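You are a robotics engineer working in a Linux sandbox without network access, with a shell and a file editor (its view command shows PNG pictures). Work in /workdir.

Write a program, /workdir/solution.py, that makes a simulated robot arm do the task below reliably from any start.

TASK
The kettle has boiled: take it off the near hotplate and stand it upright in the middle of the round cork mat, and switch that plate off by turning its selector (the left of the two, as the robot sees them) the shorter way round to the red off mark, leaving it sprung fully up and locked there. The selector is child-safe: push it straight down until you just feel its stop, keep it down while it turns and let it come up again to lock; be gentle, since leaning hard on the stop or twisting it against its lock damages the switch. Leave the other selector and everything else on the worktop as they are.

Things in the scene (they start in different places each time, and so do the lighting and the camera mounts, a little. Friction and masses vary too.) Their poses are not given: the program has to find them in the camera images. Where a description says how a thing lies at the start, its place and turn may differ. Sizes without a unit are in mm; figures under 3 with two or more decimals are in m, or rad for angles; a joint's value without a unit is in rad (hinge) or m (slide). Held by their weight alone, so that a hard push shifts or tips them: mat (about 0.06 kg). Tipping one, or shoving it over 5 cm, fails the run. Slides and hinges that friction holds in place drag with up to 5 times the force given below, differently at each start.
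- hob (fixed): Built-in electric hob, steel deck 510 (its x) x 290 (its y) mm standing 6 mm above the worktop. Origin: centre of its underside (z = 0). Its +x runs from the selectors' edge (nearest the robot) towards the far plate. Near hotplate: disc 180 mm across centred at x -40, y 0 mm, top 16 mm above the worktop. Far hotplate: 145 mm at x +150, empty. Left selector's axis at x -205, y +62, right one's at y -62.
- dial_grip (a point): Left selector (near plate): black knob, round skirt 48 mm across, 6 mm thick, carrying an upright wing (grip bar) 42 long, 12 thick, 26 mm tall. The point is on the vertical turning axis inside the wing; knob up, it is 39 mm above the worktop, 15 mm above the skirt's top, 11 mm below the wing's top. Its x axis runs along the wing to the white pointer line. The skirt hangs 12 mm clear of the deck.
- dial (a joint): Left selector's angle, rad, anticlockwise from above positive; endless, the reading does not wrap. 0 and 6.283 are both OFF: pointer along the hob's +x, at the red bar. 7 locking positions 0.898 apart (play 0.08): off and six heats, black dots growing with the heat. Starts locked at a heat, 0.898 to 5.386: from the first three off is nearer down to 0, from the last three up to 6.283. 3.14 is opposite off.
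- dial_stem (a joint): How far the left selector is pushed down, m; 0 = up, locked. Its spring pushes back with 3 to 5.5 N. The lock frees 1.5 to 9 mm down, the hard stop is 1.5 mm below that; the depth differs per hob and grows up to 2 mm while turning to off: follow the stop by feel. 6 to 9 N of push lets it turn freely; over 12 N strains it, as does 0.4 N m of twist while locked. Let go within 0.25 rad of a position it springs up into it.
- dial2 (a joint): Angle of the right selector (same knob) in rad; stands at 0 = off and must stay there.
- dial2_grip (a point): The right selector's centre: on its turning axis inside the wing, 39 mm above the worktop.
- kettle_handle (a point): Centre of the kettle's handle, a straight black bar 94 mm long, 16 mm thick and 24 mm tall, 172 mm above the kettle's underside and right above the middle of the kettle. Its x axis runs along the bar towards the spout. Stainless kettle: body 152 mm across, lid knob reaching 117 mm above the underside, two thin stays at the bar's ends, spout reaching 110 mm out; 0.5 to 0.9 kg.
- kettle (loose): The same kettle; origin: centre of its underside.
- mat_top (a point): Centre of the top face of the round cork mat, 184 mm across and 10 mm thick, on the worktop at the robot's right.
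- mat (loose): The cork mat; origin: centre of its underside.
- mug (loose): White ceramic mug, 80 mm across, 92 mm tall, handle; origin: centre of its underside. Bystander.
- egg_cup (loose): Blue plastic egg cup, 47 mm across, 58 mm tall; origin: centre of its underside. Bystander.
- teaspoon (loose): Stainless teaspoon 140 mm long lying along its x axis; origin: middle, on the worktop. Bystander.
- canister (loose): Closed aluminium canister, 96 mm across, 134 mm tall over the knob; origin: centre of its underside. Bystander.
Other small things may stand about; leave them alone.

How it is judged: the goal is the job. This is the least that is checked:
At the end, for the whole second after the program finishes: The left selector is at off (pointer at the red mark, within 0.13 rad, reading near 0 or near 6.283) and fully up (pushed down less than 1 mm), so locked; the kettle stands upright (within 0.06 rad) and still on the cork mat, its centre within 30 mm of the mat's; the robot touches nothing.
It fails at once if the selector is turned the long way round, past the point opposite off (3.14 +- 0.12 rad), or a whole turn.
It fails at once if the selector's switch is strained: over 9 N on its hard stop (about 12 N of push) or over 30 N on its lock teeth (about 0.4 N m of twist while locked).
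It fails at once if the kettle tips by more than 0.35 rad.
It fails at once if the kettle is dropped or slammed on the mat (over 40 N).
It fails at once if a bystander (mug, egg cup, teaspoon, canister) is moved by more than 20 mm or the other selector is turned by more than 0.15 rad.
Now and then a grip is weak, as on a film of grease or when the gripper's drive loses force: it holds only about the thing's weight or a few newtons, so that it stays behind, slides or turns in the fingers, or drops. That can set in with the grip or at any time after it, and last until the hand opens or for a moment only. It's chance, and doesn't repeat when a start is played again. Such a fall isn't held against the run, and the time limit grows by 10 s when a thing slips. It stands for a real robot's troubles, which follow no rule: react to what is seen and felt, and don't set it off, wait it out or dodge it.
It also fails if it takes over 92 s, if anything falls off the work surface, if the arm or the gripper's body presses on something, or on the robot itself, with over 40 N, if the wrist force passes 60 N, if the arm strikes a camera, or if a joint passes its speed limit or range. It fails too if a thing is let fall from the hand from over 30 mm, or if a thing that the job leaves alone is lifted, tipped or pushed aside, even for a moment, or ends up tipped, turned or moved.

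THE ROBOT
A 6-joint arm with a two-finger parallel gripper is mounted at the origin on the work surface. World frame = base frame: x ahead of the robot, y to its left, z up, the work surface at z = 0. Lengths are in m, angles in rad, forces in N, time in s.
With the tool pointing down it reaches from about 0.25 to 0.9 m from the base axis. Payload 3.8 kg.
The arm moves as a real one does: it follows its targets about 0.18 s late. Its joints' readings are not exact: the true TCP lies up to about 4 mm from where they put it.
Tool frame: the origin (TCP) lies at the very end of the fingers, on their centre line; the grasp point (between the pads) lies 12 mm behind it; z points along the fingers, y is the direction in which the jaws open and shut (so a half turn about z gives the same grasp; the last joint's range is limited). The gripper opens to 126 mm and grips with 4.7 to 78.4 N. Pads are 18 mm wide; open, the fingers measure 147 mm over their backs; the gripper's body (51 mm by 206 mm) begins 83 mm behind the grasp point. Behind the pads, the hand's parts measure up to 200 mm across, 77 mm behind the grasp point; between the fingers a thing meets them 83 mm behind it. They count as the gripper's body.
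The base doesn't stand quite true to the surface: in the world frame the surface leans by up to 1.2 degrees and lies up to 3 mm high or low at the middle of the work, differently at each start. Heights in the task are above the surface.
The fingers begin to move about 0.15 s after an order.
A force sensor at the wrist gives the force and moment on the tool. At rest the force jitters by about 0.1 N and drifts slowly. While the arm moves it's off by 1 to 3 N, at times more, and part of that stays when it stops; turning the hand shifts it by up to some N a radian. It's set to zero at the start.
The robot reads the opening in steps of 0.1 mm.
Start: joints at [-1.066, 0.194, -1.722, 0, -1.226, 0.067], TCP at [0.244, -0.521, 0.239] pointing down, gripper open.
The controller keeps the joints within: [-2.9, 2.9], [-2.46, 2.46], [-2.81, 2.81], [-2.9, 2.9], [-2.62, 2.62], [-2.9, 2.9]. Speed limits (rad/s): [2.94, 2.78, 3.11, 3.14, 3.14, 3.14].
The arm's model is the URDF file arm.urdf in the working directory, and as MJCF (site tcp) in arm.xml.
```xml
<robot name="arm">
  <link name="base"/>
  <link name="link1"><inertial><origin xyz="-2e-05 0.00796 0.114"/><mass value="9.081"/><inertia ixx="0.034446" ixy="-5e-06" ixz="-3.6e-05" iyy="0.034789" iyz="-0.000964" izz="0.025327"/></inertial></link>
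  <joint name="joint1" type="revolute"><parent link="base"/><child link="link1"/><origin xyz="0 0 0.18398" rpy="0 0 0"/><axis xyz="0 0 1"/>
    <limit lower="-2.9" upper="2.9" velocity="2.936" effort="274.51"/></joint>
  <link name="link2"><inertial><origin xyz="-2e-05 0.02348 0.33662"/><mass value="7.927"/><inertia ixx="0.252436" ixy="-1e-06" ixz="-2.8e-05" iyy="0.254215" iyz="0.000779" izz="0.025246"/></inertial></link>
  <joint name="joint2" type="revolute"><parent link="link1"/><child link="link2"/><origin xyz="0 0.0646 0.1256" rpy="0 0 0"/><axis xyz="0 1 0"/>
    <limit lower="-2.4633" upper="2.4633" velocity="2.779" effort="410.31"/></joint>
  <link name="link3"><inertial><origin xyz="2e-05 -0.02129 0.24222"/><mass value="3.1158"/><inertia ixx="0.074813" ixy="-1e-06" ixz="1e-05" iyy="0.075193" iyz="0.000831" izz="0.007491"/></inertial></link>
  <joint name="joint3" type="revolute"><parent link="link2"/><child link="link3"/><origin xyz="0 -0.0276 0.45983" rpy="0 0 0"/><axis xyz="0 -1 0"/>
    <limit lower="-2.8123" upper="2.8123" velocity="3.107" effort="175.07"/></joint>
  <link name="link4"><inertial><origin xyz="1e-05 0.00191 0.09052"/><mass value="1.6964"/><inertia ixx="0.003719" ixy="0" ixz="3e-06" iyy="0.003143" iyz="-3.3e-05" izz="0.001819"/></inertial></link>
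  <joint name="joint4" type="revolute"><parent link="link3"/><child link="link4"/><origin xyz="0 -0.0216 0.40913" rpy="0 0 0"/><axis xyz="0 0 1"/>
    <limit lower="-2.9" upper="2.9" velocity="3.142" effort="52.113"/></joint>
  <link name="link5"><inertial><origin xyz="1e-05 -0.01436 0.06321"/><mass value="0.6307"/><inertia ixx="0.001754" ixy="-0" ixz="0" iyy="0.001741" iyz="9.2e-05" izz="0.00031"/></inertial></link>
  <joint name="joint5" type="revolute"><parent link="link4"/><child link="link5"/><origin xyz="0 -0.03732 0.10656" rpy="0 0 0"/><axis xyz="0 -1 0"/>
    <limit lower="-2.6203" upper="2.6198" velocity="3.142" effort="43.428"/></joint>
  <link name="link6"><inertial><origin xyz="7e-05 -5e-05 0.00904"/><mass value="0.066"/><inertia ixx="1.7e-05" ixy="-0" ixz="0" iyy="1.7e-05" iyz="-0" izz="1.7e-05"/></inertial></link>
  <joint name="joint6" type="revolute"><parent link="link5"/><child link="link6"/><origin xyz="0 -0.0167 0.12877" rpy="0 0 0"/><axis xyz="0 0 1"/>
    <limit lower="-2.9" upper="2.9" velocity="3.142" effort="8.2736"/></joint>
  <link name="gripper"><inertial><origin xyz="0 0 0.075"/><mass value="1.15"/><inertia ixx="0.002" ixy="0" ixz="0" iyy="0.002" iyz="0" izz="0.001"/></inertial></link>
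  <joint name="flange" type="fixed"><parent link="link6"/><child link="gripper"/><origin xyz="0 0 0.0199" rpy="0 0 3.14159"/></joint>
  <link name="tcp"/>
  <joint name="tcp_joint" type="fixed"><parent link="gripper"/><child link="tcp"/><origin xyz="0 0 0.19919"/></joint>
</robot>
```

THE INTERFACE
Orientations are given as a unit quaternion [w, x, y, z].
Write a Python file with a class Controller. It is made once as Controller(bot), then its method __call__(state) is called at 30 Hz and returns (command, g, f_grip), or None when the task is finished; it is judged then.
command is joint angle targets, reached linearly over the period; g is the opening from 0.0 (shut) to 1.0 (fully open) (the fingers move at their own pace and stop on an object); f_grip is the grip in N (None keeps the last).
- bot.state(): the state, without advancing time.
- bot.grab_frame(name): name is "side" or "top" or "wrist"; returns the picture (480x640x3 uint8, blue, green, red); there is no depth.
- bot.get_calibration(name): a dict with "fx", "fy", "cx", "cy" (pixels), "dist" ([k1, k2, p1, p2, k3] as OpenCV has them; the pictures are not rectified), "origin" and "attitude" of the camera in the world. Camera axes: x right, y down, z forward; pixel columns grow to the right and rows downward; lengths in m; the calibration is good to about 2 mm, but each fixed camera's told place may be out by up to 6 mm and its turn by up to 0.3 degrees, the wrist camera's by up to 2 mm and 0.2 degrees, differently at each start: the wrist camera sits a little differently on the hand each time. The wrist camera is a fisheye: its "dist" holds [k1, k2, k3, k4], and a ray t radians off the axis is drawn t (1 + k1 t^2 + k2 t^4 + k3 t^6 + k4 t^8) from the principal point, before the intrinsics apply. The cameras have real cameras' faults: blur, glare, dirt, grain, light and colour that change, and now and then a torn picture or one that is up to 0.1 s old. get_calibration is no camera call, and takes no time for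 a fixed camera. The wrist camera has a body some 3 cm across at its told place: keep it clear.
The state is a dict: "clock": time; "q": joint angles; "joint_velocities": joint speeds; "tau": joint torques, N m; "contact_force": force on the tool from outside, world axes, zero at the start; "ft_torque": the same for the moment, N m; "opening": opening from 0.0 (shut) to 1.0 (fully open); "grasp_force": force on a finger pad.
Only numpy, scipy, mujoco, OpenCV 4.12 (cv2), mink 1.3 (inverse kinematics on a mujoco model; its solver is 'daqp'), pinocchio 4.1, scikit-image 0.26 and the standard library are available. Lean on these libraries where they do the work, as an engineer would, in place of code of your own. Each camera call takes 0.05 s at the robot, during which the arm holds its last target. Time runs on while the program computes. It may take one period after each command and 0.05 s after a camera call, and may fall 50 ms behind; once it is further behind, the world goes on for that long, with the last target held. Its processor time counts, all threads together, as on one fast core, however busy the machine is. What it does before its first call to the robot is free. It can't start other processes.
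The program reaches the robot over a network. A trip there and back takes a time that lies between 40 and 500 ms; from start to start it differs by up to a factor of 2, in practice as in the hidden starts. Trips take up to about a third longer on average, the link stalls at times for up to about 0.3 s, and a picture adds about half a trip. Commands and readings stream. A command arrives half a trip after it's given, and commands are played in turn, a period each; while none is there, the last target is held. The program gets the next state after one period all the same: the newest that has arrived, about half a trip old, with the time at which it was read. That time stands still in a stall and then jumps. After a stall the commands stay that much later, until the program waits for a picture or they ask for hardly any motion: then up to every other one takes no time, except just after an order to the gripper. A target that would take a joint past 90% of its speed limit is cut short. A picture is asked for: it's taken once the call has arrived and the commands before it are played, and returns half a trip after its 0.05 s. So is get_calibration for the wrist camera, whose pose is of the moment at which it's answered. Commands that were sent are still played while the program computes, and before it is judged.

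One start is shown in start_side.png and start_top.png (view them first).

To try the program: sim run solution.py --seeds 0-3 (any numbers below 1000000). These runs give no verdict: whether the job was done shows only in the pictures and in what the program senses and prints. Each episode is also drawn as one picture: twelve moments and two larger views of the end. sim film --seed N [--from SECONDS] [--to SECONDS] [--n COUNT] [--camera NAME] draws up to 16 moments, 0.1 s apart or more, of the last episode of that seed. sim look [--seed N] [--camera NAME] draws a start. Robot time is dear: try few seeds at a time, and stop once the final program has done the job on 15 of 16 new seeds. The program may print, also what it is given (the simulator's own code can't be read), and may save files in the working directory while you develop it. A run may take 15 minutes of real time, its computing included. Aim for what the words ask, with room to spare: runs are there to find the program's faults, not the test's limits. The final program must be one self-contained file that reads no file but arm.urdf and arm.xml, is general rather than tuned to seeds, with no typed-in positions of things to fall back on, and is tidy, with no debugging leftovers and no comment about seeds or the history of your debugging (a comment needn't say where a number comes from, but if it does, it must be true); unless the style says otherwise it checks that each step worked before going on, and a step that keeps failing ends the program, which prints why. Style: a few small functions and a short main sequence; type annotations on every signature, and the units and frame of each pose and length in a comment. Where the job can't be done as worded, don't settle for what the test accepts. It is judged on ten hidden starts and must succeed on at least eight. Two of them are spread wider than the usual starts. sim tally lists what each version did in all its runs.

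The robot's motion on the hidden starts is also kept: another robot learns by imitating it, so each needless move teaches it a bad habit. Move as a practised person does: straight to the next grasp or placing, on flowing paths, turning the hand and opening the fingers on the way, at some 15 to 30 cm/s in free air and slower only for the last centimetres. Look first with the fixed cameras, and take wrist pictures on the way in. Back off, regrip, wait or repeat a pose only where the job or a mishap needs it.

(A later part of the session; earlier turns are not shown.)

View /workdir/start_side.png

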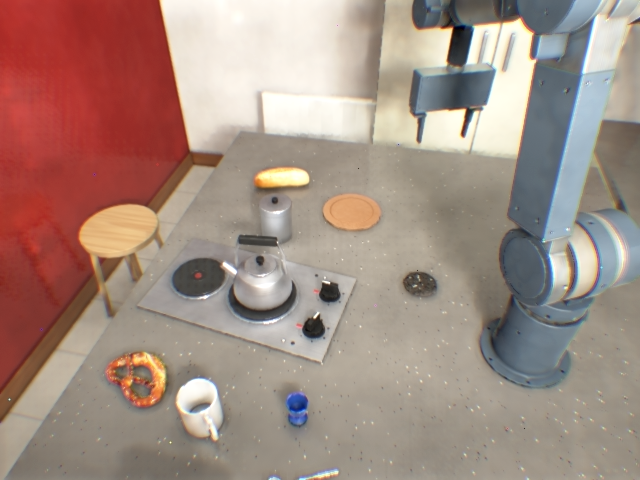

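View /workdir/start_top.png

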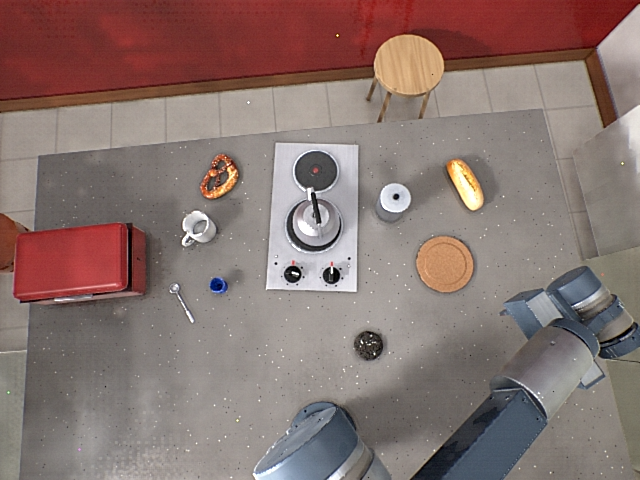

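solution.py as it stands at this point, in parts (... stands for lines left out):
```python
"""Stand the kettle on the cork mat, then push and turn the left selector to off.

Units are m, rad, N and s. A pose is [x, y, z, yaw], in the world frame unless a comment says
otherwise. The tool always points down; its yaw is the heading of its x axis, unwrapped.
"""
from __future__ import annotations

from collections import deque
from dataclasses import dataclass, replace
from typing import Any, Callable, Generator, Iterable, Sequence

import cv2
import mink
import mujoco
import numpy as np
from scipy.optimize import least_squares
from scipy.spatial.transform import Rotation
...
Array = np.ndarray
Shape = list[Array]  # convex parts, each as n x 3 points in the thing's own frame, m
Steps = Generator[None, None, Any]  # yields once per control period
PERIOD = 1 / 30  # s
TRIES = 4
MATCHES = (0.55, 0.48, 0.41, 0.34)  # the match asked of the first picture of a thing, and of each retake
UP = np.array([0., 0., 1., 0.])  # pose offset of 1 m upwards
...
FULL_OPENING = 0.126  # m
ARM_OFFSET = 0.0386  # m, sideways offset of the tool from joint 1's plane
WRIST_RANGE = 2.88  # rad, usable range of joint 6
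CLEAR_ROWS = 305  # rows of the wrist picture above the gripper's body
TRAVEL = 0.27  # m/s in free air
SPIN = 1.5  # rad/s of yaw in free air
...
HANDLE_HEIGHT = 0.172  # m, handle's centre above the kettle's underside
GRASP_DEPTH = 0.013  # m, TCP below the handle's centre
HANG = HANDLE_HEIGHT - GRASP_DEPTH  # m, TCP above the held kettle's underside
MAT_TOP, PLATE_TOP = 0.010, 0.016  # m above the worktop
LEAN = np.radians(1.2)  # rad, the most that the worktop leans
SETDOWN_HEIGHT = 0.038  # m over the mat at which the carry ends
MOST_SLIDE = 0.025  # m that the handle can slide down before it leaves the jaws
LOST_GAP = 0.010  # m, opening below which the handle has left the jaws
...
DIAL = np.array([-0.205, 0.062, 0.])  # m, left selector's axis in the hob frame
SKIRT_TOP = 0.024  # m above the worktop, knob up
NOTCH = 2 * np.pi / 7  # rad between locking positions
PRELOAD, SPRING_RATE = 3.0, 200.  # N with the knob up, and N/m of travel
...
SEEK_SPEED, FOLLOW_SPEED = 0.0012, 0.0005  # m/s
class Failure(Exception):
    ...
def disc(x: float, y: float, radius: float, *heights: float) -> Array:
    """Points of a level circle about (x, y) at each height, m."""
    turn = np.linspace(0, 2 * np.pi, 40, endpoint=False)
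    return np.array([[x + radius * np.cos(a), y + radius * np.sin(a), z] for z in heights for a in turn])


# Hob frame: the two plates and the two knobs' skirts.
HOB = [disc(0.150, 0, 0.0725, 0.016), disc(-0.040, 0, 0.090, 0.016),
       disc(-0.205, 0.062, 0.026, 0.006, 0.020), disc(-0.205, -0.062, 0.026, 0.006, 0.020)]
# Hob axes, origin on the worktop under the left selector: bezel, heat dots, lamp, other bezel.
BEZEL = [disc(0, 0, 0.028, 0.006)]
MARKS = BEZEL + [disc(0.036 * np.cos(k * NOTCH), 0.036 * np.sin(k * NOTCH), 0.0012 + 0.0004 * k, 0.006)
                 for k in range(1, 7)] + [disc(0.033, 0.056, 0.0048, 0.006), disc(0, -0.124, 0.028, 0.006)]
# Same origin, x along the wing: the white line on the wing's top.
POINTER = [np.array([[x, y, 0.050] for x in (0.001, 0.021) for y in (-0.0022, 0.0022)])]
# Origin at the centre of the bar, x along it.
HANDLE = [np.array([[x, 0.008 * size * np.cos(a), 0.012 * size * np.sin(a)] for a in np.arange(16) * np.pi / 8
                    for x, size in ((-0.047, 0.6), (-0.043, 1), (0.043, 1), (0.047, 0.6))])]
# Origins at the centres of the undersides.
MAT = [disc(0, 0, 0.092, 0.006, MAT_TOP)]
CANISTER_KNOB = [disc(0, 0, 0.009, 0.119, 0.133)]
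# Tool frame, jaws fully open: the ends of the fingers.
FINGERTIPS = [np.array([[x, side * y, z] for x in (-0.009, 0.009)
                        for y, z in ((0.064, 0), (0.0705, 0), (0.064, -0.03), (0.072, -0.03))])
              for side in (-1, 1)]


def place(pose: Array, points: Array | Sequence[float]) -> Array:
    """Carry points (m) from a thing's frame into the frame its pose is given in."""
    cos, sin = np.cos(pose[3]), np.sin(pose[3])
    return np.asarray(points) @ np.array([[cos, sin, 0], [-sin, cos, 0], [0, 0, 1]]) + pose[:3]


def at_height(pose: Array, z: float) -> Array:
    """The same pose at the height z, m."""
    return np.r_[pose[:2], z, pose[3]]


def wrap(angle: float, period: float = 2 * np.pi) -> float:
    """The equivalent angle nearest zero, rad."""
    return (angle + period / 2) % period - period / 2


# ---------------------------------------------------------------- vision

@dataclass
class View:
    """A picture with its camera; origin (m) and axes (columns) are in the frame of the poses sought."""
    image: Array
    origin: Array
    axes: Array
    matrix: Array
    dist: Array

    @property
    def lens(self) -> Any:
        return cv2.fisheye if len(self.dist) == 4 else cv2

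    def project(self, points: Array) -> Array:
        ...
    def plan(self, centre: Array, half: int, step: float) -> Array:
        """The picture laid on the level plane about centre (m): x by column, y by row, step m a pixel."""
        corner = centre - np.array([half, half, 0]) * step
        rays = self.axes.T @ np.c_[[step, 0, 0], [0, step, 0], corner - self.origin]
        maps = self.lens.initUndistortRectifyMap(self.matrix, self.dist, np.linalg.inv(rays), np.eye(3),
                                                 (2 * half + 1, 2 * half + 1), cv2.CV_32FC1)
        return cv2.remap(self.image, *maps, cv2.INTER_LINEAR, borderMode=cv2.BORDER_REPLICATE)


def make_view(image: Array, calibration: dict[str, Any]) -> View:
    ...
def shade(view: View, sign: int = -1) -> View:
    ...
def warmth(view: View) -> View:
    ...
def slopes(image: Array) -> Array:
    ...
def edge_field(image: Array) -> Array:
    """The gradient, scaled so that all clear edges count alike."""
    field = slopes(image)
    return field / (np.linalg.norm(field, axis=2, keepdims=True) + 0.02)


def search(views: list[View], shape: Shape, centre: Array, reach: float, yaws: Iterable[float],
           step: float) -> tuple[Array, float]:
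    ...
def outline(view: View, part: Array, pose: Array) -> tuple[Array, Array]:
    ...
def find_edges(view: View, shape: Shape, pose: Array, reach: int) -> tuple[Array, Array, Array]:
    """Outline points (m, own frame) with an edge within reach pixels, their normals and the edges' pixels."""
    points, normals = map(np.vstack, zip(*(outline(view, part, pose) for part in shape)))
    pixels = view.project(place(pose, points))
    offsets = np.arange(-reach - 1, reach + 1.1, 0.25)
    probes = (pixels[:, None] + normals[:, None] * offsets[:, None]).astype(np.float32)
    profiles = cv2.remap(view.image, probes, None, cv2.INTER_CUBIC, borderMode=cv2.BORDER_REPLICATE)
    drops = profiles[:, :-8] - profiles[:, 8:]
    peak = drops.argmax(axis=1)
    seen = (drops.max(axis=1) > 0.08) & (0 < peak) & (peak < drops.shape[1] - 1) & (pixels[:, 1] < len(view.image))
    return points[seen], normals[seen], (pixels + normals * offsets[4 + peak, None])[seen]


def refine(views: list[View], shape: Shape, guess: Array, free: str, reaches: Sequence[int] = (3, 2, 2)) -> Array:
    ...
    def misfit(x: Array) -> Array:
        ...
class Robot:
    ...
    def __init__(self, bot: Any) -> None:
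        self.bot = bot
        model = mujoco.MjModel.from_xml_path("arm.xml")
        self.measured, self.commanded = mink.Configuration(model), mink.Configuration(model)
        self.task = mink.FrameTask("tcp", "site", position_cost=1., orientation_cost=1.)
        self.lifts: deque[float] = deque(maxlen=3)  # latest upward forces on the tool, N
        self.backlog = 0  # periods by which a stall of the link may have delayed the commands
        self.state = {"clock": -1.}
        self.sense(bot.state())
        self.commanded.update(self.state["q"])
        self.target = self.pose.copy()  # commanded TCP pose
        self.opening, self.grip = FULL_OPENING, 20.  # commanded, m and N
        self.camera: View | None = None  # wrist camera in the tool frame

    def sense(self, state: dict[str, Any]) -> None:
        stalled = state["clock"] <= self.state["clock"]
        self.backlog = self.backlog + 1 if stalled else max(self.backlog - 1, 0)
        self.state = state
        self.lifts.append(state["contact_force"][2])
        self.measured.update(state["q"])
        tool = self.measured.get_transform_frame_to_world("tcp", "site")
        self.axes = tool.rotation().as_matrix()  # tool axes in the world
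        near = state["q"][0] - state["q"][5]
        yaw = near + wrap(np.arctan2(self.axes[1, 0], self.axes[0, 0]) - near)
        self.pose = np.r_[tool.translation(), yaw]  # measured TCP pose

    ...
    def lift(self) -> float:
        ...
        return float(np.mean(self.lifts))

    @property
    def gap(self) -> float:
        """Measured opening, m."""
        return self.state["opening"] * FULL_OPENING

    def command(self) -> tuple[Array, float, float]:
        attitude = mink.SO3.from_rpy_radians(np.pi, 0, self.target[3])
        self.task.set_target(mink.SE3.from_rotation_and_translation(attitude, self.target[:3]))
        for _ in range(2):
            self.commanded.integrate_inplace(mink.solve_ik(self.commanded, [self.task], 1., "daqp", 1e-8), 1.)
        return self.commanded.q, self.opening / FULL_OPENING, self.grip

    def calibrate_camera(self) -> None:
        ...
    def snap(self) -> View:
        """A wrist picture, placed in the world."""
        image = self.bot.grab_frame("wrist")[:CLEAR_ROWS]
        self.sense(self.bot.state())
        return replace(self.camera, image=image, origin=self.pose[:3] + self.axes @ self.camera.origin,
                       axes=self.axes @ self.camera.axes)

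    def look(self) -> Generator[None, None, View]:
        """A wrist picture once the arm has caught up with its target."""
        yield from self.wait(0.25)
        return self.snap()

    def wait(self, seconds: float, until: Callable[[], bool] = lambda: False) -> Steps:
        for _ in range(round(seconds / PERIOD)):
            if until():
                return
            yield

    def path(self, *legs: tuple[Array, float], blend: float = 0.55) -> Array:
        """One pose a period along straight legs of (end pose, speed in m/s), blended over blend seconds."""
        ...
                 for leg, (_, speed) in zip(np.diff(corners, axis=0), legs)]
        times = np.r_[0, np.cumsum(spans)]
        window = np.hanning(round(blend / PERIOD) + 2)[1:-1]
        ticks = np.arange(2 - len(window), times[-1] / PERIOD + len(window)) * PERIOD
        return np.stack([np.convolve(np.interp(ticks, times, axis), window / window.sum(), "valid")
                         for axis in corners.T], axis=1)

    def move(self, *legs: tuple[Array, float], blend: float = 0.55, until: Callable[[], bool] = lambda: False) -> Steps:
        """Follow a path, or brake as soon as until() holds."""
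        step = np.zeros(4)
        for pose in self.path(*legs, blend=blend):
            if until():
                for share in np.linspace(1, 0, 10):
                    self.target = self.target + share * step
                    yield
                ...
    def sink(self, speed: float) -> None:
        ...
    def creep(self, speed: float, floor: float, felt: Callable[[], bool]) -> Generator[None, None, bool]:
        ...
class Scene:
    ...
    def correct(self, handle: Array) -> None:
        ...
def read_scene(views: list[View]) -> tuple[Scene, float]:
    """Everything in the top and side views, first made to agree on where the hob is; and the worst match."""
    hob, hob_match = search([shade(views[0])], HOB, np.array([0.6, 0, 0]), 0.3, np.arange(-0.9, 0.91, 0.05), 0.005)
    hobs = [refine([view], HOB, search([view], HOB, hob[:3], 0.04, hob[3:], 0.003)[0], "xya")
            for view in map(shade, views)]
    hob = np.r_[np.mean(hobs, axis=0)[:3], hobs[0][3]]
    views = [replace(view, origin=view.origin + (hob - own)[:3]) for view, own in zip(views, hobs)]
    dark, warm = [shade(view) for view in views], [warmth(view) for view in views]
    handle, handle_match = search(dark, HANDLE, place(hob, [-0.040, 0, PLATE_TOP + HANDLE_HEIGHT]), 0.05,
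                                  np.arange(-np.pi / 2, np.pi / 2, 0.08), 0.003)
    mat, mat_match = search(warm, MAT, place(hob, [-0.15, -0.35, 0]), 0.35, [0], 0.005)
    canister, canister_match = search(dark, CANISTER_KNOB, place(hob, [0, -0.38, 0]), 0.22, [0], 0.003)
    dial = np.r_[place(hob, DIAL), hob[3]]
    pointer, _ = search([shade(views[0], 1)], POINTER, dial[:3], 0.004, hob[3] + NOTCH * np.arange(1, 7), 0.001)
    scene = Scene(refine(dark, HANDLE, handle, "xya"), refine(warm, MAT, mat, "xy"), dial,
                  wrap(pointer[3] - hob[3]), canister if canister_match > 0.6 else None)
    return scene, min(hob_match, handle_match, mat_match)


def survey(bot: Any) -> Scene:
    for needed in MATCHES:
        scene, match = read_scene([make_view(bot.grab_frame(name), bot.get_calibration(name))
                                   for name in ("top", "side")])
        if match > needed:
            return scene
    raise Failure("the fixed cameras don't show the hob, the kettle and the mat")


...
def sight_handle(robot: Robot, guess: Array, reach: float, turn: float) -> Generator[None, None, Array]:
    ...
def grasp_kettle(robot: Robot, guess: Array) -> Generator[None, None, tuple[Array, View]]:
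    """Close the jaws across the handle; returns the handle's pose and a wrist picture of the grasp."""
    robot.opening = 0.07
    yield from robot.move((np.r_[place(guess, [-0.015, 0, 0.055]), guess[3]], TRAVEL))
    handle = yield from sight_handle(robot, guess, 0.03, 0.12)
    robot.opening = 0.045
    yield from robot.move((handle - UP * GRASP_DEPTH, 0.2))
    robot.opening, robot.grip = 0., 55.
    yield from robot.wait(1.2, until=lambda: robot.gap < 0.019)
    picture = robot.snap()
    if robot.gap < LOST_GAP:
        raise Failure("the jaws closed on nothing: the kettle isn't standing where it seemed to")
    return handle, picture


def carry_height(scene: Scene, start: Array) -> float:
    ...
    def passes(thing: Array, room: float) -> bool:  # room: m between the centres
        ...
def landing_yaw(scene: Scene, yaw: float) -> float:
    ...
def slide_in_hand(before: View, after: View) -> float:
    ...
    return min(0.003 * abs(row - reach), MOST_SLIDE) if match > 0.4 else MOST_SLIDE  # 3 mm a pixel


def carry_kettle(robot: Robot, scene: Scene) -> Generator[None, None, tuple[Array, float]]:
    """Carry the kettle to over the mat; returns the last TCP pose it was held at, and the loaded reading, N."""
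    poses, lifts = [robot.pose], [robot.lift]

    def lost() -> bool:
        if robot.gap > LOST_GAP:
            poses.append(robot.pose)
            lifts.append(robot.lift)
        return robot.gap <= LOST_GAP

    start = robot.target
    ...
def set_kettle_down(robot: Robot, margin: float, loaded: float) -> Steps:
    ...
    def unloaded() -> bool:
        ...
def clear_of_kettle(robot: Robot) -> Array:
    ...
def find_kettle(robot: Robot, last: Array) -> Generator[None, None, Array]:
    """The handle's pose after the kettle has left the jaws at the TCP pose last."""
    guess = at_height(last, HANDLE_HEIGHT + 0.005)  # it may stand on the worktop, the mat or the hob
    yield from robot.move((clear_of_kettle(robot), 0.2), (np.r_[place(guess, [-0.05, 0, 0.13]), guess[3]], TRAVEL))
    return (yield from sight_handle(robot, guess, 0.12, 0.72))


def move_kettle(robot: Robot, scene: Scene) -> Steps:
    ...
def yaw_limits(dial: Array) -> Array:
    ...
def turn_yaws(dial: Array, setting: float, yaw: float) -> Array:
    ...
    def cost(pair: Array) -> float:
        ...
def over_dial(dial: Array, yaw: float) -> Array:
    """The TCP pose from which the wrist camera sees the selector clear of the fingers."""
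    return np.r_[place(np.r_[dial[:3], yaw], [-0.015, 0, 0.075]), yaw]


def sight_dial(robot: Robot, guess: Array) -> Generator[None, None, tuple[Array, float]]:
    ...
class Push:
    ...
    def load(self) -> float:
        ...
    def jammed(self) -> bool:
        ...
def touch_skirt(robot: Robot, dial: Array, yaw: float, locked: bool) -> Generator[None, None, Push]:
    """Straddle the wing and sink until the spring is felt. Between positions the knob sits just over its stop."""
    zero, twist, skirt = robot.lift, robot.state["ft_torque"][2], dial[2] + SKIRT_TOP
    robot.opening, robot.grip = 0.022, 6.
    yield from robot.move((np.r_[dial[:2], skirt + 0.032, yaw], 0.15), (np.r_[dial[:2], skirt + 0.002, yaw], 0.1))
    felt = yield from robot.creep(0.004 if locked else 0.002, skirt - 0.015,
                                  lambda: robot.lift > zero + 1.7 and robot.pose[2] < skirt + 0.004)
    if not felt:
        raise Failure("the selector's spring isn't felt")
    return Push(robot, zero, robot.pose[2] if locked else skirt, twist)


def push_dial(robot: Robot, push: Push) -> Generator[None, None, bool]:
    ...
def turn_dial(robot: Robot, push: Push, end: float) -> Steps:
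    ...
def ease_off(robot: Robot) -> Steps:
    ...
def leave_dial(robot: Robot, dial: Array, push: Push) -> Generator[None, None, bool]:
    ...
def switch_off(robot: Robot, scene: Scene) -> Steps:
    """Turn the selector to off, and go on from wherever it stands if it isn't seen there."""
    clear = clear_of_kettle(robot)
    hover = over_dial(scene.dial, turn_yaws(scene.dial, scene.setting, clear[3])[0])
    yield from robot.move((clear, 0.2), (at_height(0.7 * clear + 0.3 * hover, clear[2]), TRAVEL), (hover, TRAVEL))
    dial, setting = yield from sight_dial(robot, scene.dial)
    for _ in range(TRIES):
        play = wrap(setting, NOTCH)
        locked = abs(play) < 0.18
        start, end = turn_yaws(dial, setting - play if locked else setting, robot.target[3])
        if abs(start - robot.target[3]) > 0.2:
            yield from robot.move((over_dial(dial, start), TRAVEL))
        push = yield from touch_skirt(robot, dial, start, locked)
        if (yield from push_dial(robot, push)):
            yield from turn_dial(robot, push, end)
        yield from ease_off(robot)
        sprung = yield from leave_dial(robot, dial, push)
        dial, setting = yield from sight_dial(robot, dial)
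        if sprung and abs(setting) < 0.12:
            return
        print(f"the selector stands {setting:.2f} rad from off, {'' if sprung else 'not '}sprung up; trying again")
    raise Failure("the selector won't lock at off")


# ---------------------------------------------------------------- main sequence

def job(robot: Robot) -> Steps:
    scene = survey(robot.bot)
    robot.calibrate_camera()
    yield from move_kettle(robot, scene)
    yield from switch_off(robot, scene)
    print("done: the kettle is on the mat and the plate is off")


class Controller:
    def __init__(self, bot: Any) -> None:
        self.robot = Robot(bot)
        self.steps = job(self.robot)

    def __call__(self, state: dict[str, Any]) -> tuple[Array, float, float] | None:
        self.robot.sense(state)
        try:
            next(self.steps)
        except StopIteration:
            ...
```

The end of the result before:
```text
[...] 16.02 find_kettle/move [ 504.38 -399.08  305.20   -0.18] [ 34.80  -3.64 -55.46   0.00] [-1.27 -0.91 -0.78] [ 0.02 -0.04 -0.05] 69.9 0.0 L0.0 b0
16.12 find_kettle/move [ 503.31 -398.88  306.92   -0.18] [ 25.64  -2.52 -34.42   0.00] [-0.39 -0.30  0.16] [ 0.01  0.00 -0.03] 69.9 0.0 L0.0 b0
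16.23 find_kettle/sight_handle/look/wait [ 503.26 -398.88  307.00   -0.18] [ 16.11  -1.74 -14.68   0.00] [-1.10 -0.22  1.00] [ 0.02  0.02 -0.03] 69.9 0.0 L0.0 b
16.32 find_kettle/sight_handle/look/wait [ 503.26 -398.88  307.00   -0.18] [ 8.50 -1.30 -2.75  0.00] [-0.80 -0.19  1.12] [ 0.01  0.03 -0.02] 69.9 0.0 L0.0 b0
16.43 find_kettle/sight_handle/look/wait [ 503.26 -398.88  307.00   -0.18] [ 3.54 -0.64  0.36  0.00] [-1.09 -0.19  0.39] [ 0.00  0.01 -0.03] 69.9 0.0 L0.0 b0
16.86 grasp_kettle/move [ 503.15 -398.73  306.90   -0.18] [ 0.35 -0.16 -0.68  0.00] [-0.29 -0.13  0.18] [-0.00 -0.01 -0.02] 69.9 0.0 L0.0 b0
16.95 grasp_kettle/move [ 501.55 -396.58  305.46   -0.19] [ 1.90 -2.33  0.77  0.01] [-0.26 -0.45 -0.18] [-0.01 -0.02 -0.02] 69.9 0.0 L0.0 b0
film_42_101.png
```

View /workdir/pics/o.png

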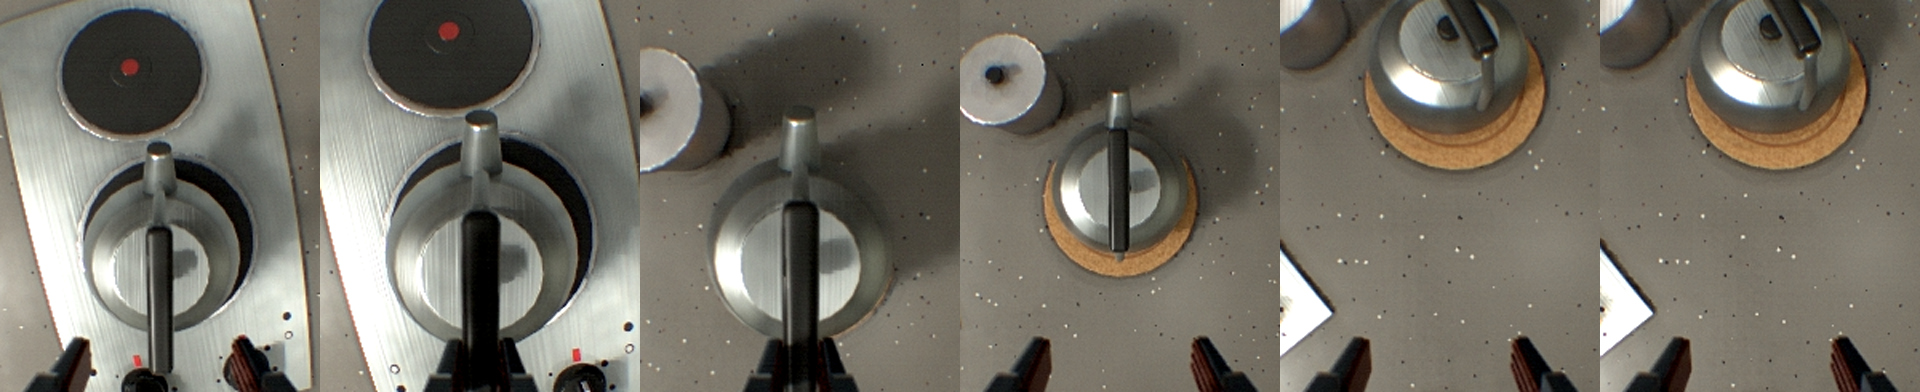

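```bash
cd /workdir; cat > t6.py <<'E'
from solution import *
import pickle
L,P,E=pickle.load(open('log/19595_254.pkl','rb'))
v=shade(View(**P[2][1])); g=np.array([.6504,.0004,.188])
for dx in np.arange(-.03,.031,.006): print('%.3f'%dx,[ '%.2f'%search([v],HANDLE,g+[dx,-dx*.17,0],.004,[y],.002)[1] for y in (-.29,-.23,-.17,-.11)])
a=v.plan(g,60,.002); b=shade(View(**P[5][1])).plan(np.array([.5524,-.4077,.177]),100,.002)
cv2.imwrite('pics/o.png',np.hstack([cv2.resize(cv2.normalize(-x,None,0,255,cv2.NORM_MINMAX),(600,600)) for x in (a,b)]))
E
python t6.py
```

View /workdir/pics/o.png

```text
-0.030 ['0.66', '0.65', '0.60', '0.52']
-0.024 ['0.66', '0.65', '0.61', '0.54']
-0.018 ['0.65', '0.64', '0.61', '0.55']
-0.012 ['0.61', '0.62', '0.62', '0.61']
-0.006 ['0.52', '0.59', '0.64', '0.64']
-0.000 ['0.48', '0.58', '0.64', '0.64']
0.006 ['0.48', '0.56', '0.63', '0.63']
0.012 ['0.46', '0.49', '0.54', '0.56']
0.018 ['0.46', '0.49', '0.53', '0.55']
0.024 ['0.42', '0.46', '0.51', '0.52']
0.030 ['0.44', '0.40', '0.41', '0.44']
[ WARN:0@0.358] global loadsave.cpp:1063 imwrite_ Unsupported depth image for selected encoder is fallbacked to CV_8U.
```

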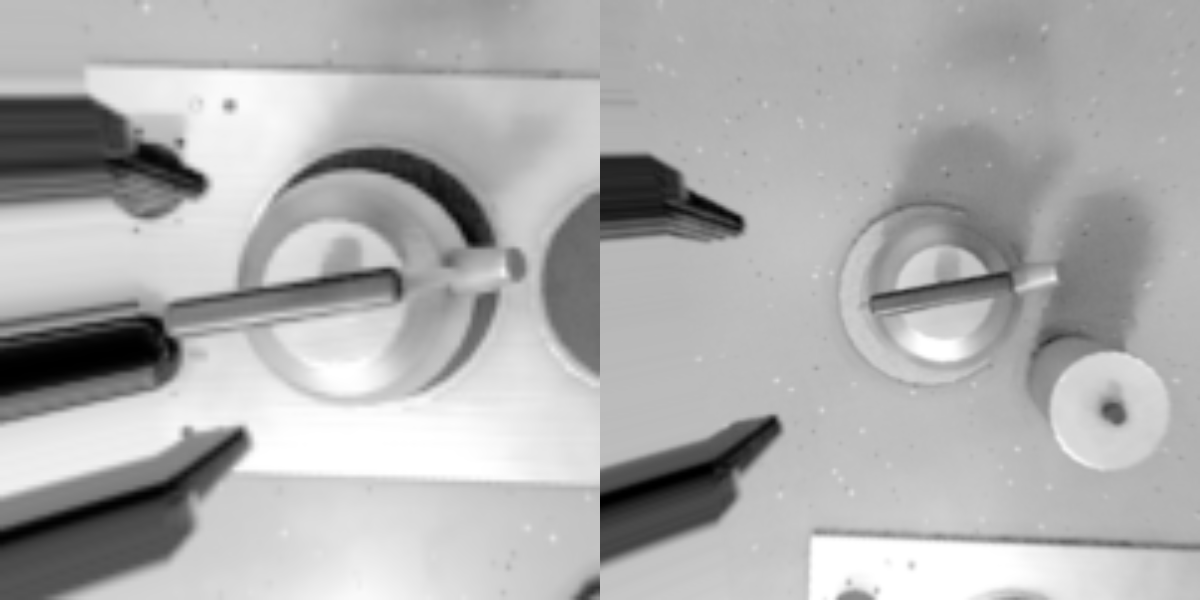

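```bash
cd /workdir; python - <<'E'
s=open('solution.py').read()
def rep(a,b,n=1):
    global s
    assert s.count(a)==n,a
    s=s.replace(a,b)
rep('cv2.INTER_LINEAR, borderMode=cv2.BORDER_REPLICATE)','cv2.INTER_LINEAR, borderValue=np.nan)')
rep('cv2.INTER_CUBIC, borderMode=cv2.BORDER_REPLICATE)','cv2.INTER_CUBIC, borderValue=np.nan)')
rep(' & (pixels[:, 1] < len(view.image))','')
rep('    field = slopes(image)\n','    field = np.nan_to_num(slopes(image))\n')
rep('"""The gradient, scaled so that all clear edges count alike."""','"""The gradient, scaled so that all clear edges count alike; zero where nothing is seen."""')
rep('''        """A wrist picture, placed in the world."""
        image = self.bot.grab_frame("wrist")[:CLEAR_ROWS]
        self.sense(self.bot.state())
''','''        """A wrist picture, placed in the world, with NaN where the hand is in the way."""
        image = self.bot.grab_frame("wrist")[:CLEAR_ROWS].astype(np.float32)
        self.sense(self.bot.state())
        for side in (1, -1):
            finger = self.camera.project((FINGER + [0, self.gap / 2, 0]) * [1, side, 1])
            cv2.fillConvexPoly(image, cv2.convexHull(np.int32(finger)), (np.nan,) * 3)
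''')
rep('''              for side in (-1, 1)]
''','''              for side in (-1, 1)]
# Tool frame, jaws shut: the outline of one whole finger.
FINGER = np.array([[x, y, z] for x in (-0.009, 0.009) for y, z in ((0, 0), (0.008, 0), (0, -0.06), (0.022, -0.06))])
''')
open('solution.py','w').write(s)
E
cat > t7.py <<'E'
from solution import *
import pickle,glob
np.set_printoptions(precision=1,suppress=True,linewidth=220)
m=mujoco.MjModel.from_xml_path('arm.xml'); dd=mujoco.MjData(m)
def masked(p,l):
    v=View(**p[1]); im=v.image.astype(np.float32); gap=l['opening']*.126; c,s=np.cos(p[2][3]),np.sin(p[2][3]); R=np.array([[c,s,0],[s,-c,0],[0,0,-1]])
    for side in(1,-1): cv2.fillConvexPoly(im,cv2.convexHull(np.int32(v.project(((FINGER+[0,gap/2,0])*[1,side,1])@R.T+p[2][:3]))),(np.nan,)*3)
    return replace(v,image=im)
def knob(y): return np.vstack([disc(0,y,.028,.006),disc(0,y,.024,.018,.024)])
V={'cur':MARKS,'local':MARKS[:-1],'hull':[knob(0)]+MARKS[1:-1],'hull2':[knob(0)]+MARKS[1:-1]+[knob(-.124)],'dots':MARKS[1:-1]}
R={k:[] for k in V}; H=[]
for f in sorted(glob.glob('log/*.pkl')):
    L,P,E=pickle.load(open(f,'rb'))
    hs=[e for e in E if e[1]=='refine' and e[2]=='HANDLE']; v=shade(masked(P[2],L[P[2][0]])); g=hs[0][3]; o=[]
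    for st in (.002,.0012):
        h,q=search([v],HANDLE,g[:3],.03,g[3]+np.arange(-.12,.13,.06),st); h=refine([v],HANDLE,h,'xya'); o+=[(h-g)[:2]*1e3,'%.2f'%q]
    print(f,(hs[1][3]-g)[:2]*1e3,*o)
    mk=[e for e in E if e[1]=='refine' and e[2]=='MARKS']; pd=[l for l in L if l['tag']=='push_dial']
    if len(mk)<2 or not pd or f<'log/18800': continue
    a,b=[shade(masked([p for p in P if p[0]==e[0]][0],L[min(e[0],len(L)-1)])) for e in (mk[0],mk[-1])]
    for k,sh in V.items():
        x,y=refine([a],sh,mk[0][3],'xyza'),refine([b],sh,mk[-1][3],'xyza'); ya,yb=pd[0]['p'][3],L[-1]['p'][3]
        R[k].append(np.r_[pd[0]['p'][2]-x[2]-.024,pd[0]['p'][2]-y[2]-.024,(y-x)[:2],y[3]-x[3],(np.cos(yb)-np.cos(ya))/1e3,(np.sin(yb)-np.sin(ya))/1e3]*1e3)
np.set_printoptions(precision=2)
for k,r in R.items():
    r=np.array(r); d=r[:,2]+1j*r[:,3]; u=r[:,5]+1j*r[:,6]; b=(d*u.conj()).sum()/(abs(u)**2).sum()
    print(k,'mean',r[:,:5].mean(0),'std',r[:,:5].std(0),'xy rms %.2f max %.2f'%(np.sqrt(np.mean(abs(d)**2)),abs(d).max()),'tool bias',np.round(b,2),'resid %.2f'%np.sqrt(np.mean(abs(d-b*u)**2)))
cv2.imwrite('pics/o.png',np.uint8(np.nan_to_num(masked(P[2],L[P[2][0]]).image,nan=255)))
E
python t7.py
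```

View /workdir/pics/o.png

```text
log/18567_90.pkl [-6.1 -4.3] [-8.9 -4.5] 0.77 [-9.  -4.5] 0.84
log/18581_110.pkl [ 0.9 -8.8] [ 1.4 -8.5] 0.72 [ 1.4 -8.5] 0.75
log/18850_5.pkl [-6.7 -2. ] [-6.7 -2. ] 0.60 [-6.7 -2. ] 0.63
log/18851_111.pkl [-1.7  1.5] [-1.7  1.6] 0.70 [-1.7  1.6] 0.73
log/18851_566.pkl [ -5.2 -12.3] [ -5.1 -12.3] 0.67 [ -5.2 -12.3] 0.75
log/18853_191.pkl [-4.1 -1.3] [-4.1 -1.3] 0.78 [-4.1 -1.3] 0.80
log/19093_211.pkl [-2.1  2.3] [-2.1  2.3] 0.73 [-2.1  2.2] 0.76
log/19094_5.pkl [-6.6 -1.7] [-6.6 -1.7] 0.60 [-6.7 -1.7] 0.62
log/19102_18.pkl [-12.5  -4.8] [-12.7  -4.8] 0.63 [-12.6  -4.8] 0.66
log/19208_136.pkl [-7.4  0.9] [-7.4  0.9] 0.68 [-7.4  0.9] 0.69
log/19208_486.pkl [-2.1  0.3] [-2.1  0.3] 0.72 [-2.2  0.3] 0.74
log/19209_298.pkl [-7.   3.2] [-7.1  3.2] 0.71 [-7.   3.2] 0.73
log/19220_107.pkl [-1.  -0.2] [-0.9 -0.2] 0.71 [-0.9 -0.2] 0.74
log/19365_824.pkl [-2.7  5.8] [-2.6  5.7] 0.64 [-2.7  5.8] 0.66
log/19368_290.pkl [-3.7 -2.2] [-3.7 -2.1] 0.72 [-3.7 -2.2] 0.78
log/19394_550.pkl [-3.3 -4.5] [-3.4 -4.5] 0.74 [-3.3 -4.5] 0.79
log/19394_936.pkl [-1.  -4.2] [-1.  -4.2] 0.76 [-1.  -4.2] 0.78
log/19549_936.pkl [-1.  -4.2] [-1.  -4.2] 0.76 [-1.  -4.2] 0.78
log/19551_550.pkl [-3.5 -4.5] [-3.5 -4.5] 0.74 [-3.5 -4.5] 0.79
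log/19553_871.pkl [-4.7  5.2] [-4.7  5.2] 0.74 [-4.7  5.2] 0.78
log/19595_254.pkl [-28.6   5. ] [-5.8  1.4] 0.65 [-5.8  1.4] 0.66
log/19605_992.pkl [-7.3  0.4] [-7.3  0.4] 0.63 [-7.4  0.4] 0.69
log/19607_944.pkl [-2.  -0.2] [-2.  -0.2] 0.75 [-2.  -0.2] 0.79
log/19609_191.pkl [-2.3 -8.8] [-2.3 -8.8] 0.70 [-2.3 -8.8] 0.73
log/19636_282.pkl [ 2.7 -3.8] [ 2.7 -3.8] 0.81 [ 2.6 -3.8] 0.85
log/19652_480.pkl [-5.4 -3.5] [-5.4 -3.4] 0.71 [-5.5 -3.5] 0.79
cur mean [-0.24 -0.76  0.59  0.31  0.18] std [0.8  0.94 0.92 0.88 2.47] xy rms 1.44 max 2.92 tool bias (0.46+0.38j) resid 1.07
local mean [-0.41 -1.3   0.65  0.28 -0.33] std [0.93 0.64 0.94 0.88 2.67] xy rms 1.47 max 2.90 tool bias (0.53+0.38j) resid 1.00
hull mean [ 0.45 -0.61  0.63  0.32  0.31] std [0.83 0.66 0.92 0.89 3.01] xy rms 1.46 max 2.89 tool bias (0.5+0.39j) resid 1.03
hull2 mean [ 0.69 -0.21  0.63  0.29  0.25] std [1.02 0.95 0.89 0.85 2.75] xy rms 1.41 max 2.86 tool bias (0.44+0.37j) resid 1.05
dots mean [ 0.78 -0.12  0.49  0.33 -0.  ] std [0.92 0.66 0.8  0.86 2.79] xy rms 1.32 max 2.59 tool bias (0.31+0.4j) resid 1.03
```

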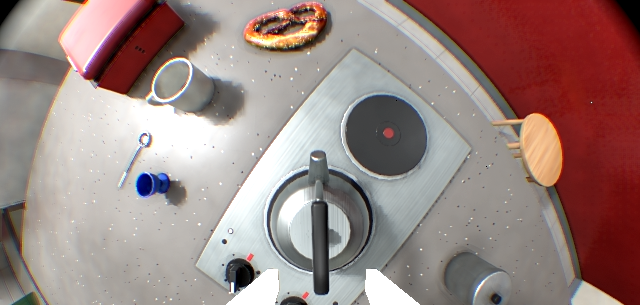

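```bash
cd /workdir; python - <<'E'
s=open('solution.py').read()
def rep(a,b,n=1):
    global s
    assert s.count(a)==n,a
    s=s.replace(a,b)
def between(a,b,new):
    global s
    i,j=s.index(a),s.index(b); s=s[:i]+new+s[j:]
between('# Hob axes, origin on','# Same origin, x along','''# Hob axes, origin on the worktop under the left selector: its black bezel, the lamp and the heat dots.
MARKS = [disc(0, 0, 0.028, 0.006), disc(0.033, 0.056, 0.0048, 0.006)] + [
    disc(0.036 * np.cos(k * NOTCH), 0.036 * np.sin(k * NOTCH), 0.0012 + 0.0004 * k, 0.006) for k in range(1, 7)]
''')
rep('MARKS[:-1]','MARKS')
between('# Tool frame, jaws fully open','# Tool frame, jaws shut','''# Tool frame, jaws fully open: the fingers' ends as the camera sees them. The small offset was
# measured by sighting the selector before and after turning the hand.
FINGERTIPS = [np.array([[x - 0.0004, side * y + 0.0004, z] for x in (-0.009, 0.009)
                        for y, z in ((0.064, 0), (0.0705, 0), (0.064, -0.03), (0.072, -0.03))])
              for side in (-1, 1)]
''')
rep('''    yield from robot.move((np.r_[place(guess, [-0.015, 0, 0.055]), guess[3]], TRAVEL))
    handle = yield from sight_handle(robot, guess, 0.03, 0.12)''','''    yield from robot.move((beside(guess, -0.04, 0.055), TRAVEL))  # the camera is then nearly over the handle
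    handle = yield from sight_handle(robot, guess, 0.022, 0.12)''')
rep('(np.r_[place(guess, [-0.05, 0, 0.13]), guess[3]], TRAVEL)','(beside(guess, -0.05, 0.13), TRAVEL)')
rep('''def at_height(''','''def beside(pose: Array, ahead: float, up: float) -> Array:
    """The pose moved along its own x axis and upwards, m."""
    return np.r_[place(pose, [ahead, 0, up]), pose[3]]


def at_height(''')
rep('return np.r_[place(np.r_[dial[:3], yaw], [-0.015, 0, 0.075]), yaw]','return beside(np.r_[dial[:3], yaw], -0.025, 0.075)')
rep('skirt + 0.002, yaw','skirt + 0.0025, yaw')
rep('''        self.backlog = 0  # periods''','''        self.most_lift = 0.  # N, the greatest of them since this was last cleared
        self.backlog = 0  # periods''')
rep('''        self.measured.update(state["q"])
''','''        self.most_lift = max(self.most_lift, self.lift)
        self.measured.update(state["q"])
''')
rep('''    dial, setting = yield from sight_dial(robot, scene.dial)
''','''    dial, setting = yield from sight_dial(robot, scene.dial)
    robot.most_lift = 0.
''')
rep('''        if sprung and abs(setting) < 0.12:
''','''        if sprung and abs(setting) < 0.12:
            print(f"the selector is up, {setting:+.2f} rad from off; the hardest push was {robot.most_lift:.1f} N")
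''')
rep('''    def sense(self, state: dict[str, Any]) -> None:
''','''    def sense(self, state: dict[str, Any]) -> None:
        """Take in the newest state."""
''')
rep('''    def command(self) -> tuple[Array, float, float]:
''','''    def command(self) -> tuple[Array, float, float]:
        """Joint targets (rad), opening (0..1) and grip (N) for the present targets."""
''')
rep('''False) -> Steps:
        for _ in range(round(seconds''','''False) -> Steps:
        """Hold the targets for some seconds, or until the condition holds."""
        for _ in range(round(seconds''')
rep('''def survey(bot: Any) -> Scene:
''','''def survey(bot: Any) -> Scene:
    """Look with the fixed cameras until the scene is clear."""
''')
rep('''    def lens(self) -> Any:
''','''    def lens(self) -> Any:
        """The OpenCV module for this camera's distortion model."""
''')
rep('''    hob, hob_match = search([shade(views[0])], HOB, np.array([0.6, 0, 0]), 0.3, np.arange(-0.9, 0.91, 0.05), 0.005)
''','''    ahead = np.array([0.6, 0, 0])  # m, middle of the region searched, which spans the arm's reach
    hob, hob_match = search([shade(views[0])], HOB, ahead, 0.35, np.arange(-0.9, 0.91, 0.05), 0.005)
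''')
rep('''    mat, mat_match = search(''','''    # The mat and the canister are sought on the worktop to the right of the hob.
    mat, mat_match = search(''')
rep('''    def lost() -> bool:
        if robot.gap''','''    def lost() -> bool:  # also notes the pose and the reading while the kettle is held
        if robot.gap''')
rep('''    """Stand the kettle''','''    """Stand the kettle''',0)
rep('''otherwise. The tool always points down; its yaw is the heading of its x axis, unwrapped.
''','''otherwise. The tool always points down; its yaw is the heading of its x axis, unwrapped.
A motion is a list of legs, each (TCP pose to reach, speed in m/s).
''')
rep('''def job(robot: Robot) -> Steps:
''','''def job(robot: Robot) -> Steps:
    """The whole task; a step that keeps failing raises Failure."""
''')
rep('''class Controller:
''','''class Controller:
    """Runs the job one period a call."""

''')
open('solution.py','w').write(s)
E
awk 'length>120{print FNR": "length}' solution.py; wc -l solution.py; cat solution.py devtail.py > dev.py; sim run dev.py --seeds 101,103,105,106 > out.txt; grep -v -e printed -e drawn -e log out.txt; python summ.py out.txt | grep -v '  ease'
```

```text
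718 solution.py
seed 101: ran (35.03 s, 0.47 s of it while the program computed)
  peaks (forces smoothed over 0.04 s; joint_speed as a share of its limit): {'wrist_N': 15.63, 'joint_speed': 0.56}
    the selector is up, -0.02 rad from off; the hardest push was 8.8 N
    done: the kettle is on the mat and the plate is off
seed 103: ran (36.93 s, 0.48 s of it while the program computed)
  peaks (forces smoothed over 0.04 s; joint_speed as a share of its limit): {'wrist_N': 15.93, 'joint_speed': 0.61}
    the kettle slipped in the jaws
    the selector is up, +0.03 rad from off; the hardest push was 7.8 N
    done: the kettle is on the mat and the plate is off
seed 105: ran (35.46 s, 0.48 s of it while the program computed)
  peaks (forces smoothed over 0.04 s; joint_speed as a share of its limit): {'wrist_N': 17.69, 'joint_speed': 0.62}
    the selector is up, -0.04 rad from off; the hardest push was 9.1 N
    done: the kettle is on the mat and the plate is off
seed 106: ran (34.78 s, 0.49 s of it while the program computed)
  peaks (forces smoothed over 0.04 s; joint_speed as a share of its limit): {'wrist_N': 15.11, 'joint_speed': 0.34}
    the selector is up, +0.04 rad from off; the hardest push was 9.7 N
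    done: the kettle is on the mat and the plate is off
4 run
== seed 101 19823_254 t=33.6 stalls 14
  matches HOB 0.77 HOB 0.73 HOB 0.62 HAND 0.73 MAT 0.80 CANI 0.76 POIN 0.85 HAND 0.75 MARK 0.79 POIN 0.91 MARK 0.79 POIN 0.91
  kettle W -7.5 peak 15.8 landing err 2.4 creep 2.3s top 170 mingrip 55 liftpeak -4.4 inhand 0.00 (0, 0)
  dial touch-vis 0.2 depth 8.5 follow 1.93 seek 6.6s turn 5.9s load max 3.7 min -0.5 after 2.0 push max 8.8 lat 13.5 Mz 0.08 gap 12.2 zero 0.1 0.0
  settings ['-2.742', '-0.023'] dial diff [ 0.5  1.1  1.4 -0. ] q6 2.86
== seed 103 19832_191 t=35.5 stalls 13
  matches HOB 0.68 HOB 0.65 HOB 0.67 HAND 0.60 MAT 0.79 CANI 0.78 POIN 0.86 HAND 0.72 HAND 0.72 MARK 0.75 POIN 0.89 MARK 0.75 POIN 0.90
  kettle W -6.7 peak 19.6 landing err -1.5 creep 3.0s top 74 mingrip 0 liftpeak 1.4 inhand 0.00 (0, 0)
  dial touch-vis 1.8 depth 5.5 follow 1.77 seek 4.0s turn 6.0s load max 3.7 min -0.8 after 2.3 push max 8.4 lat 15.4 Mz 0.04 gap 12.3 zero -0.5 -0.6
  settings ['-2.733', '0.026'] dial diff [ 2.2 -0.9  3.3  7.9] q6 2.69
== seed 105 19821_480 t=34.0 stalls 25
  matches HOB 0.77 HOB 0.74 HOB 0.64 HAND 0.58 MAT 0.67 CANI 0.76 POIN 0.84 HAND 0.73 MARK 0.80 POIN 0.89 MARK 0.76 POIN 0.90
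  kettle W -7.3 peak 17.9 landing err 2.2 creep 2.7s top 170 mingrip 55 liftpeak 1.8 inhand 0.00 (0, 0)
  dial touch-vis 1.1 depth 8.5 follow 1.98 seek 6.8s turn 6.3s load max 4.0 min -0.7 after 2.4 push max 9.1 lat 17.3 Mz 0.07 gap 12.6 zero 0.1 -0.2
  settings ['-2.651', '-0.038'] dial diff [ 2.2 -0.2  1.8  0.7] q6 2.76
== seed 106 19824_647 t=33.3 stalls 30
  matches HOB 0.80 HOB 0.77 HOB 0.68 HAND 0.68 MAT 0.78 CANI 0.80 POIN 0.87 HAND 0.72 MARK 0.84 POIN 0.89 MARK 0.75 POIN 0.90
  kettle W -4.9 peak 19.4 landing err -7.0 creep 4.5s top 57 mingrip 55 liftpeak 0.3 inhand 0.00 (0, 0)
  dial touch-vis 0.1 depth 7.1 follow 1.72 seek 5.0s turn 5.2s load max 4.5 min -0.6 after 0.8 push max 9.8 lat 9.4 Mz 0.04 gap 12.1 zero 0.1 0.5
  settings ['2.681', '0.037'] dial diff [-0.   1.   1.4  1.8] q6 2.45
```

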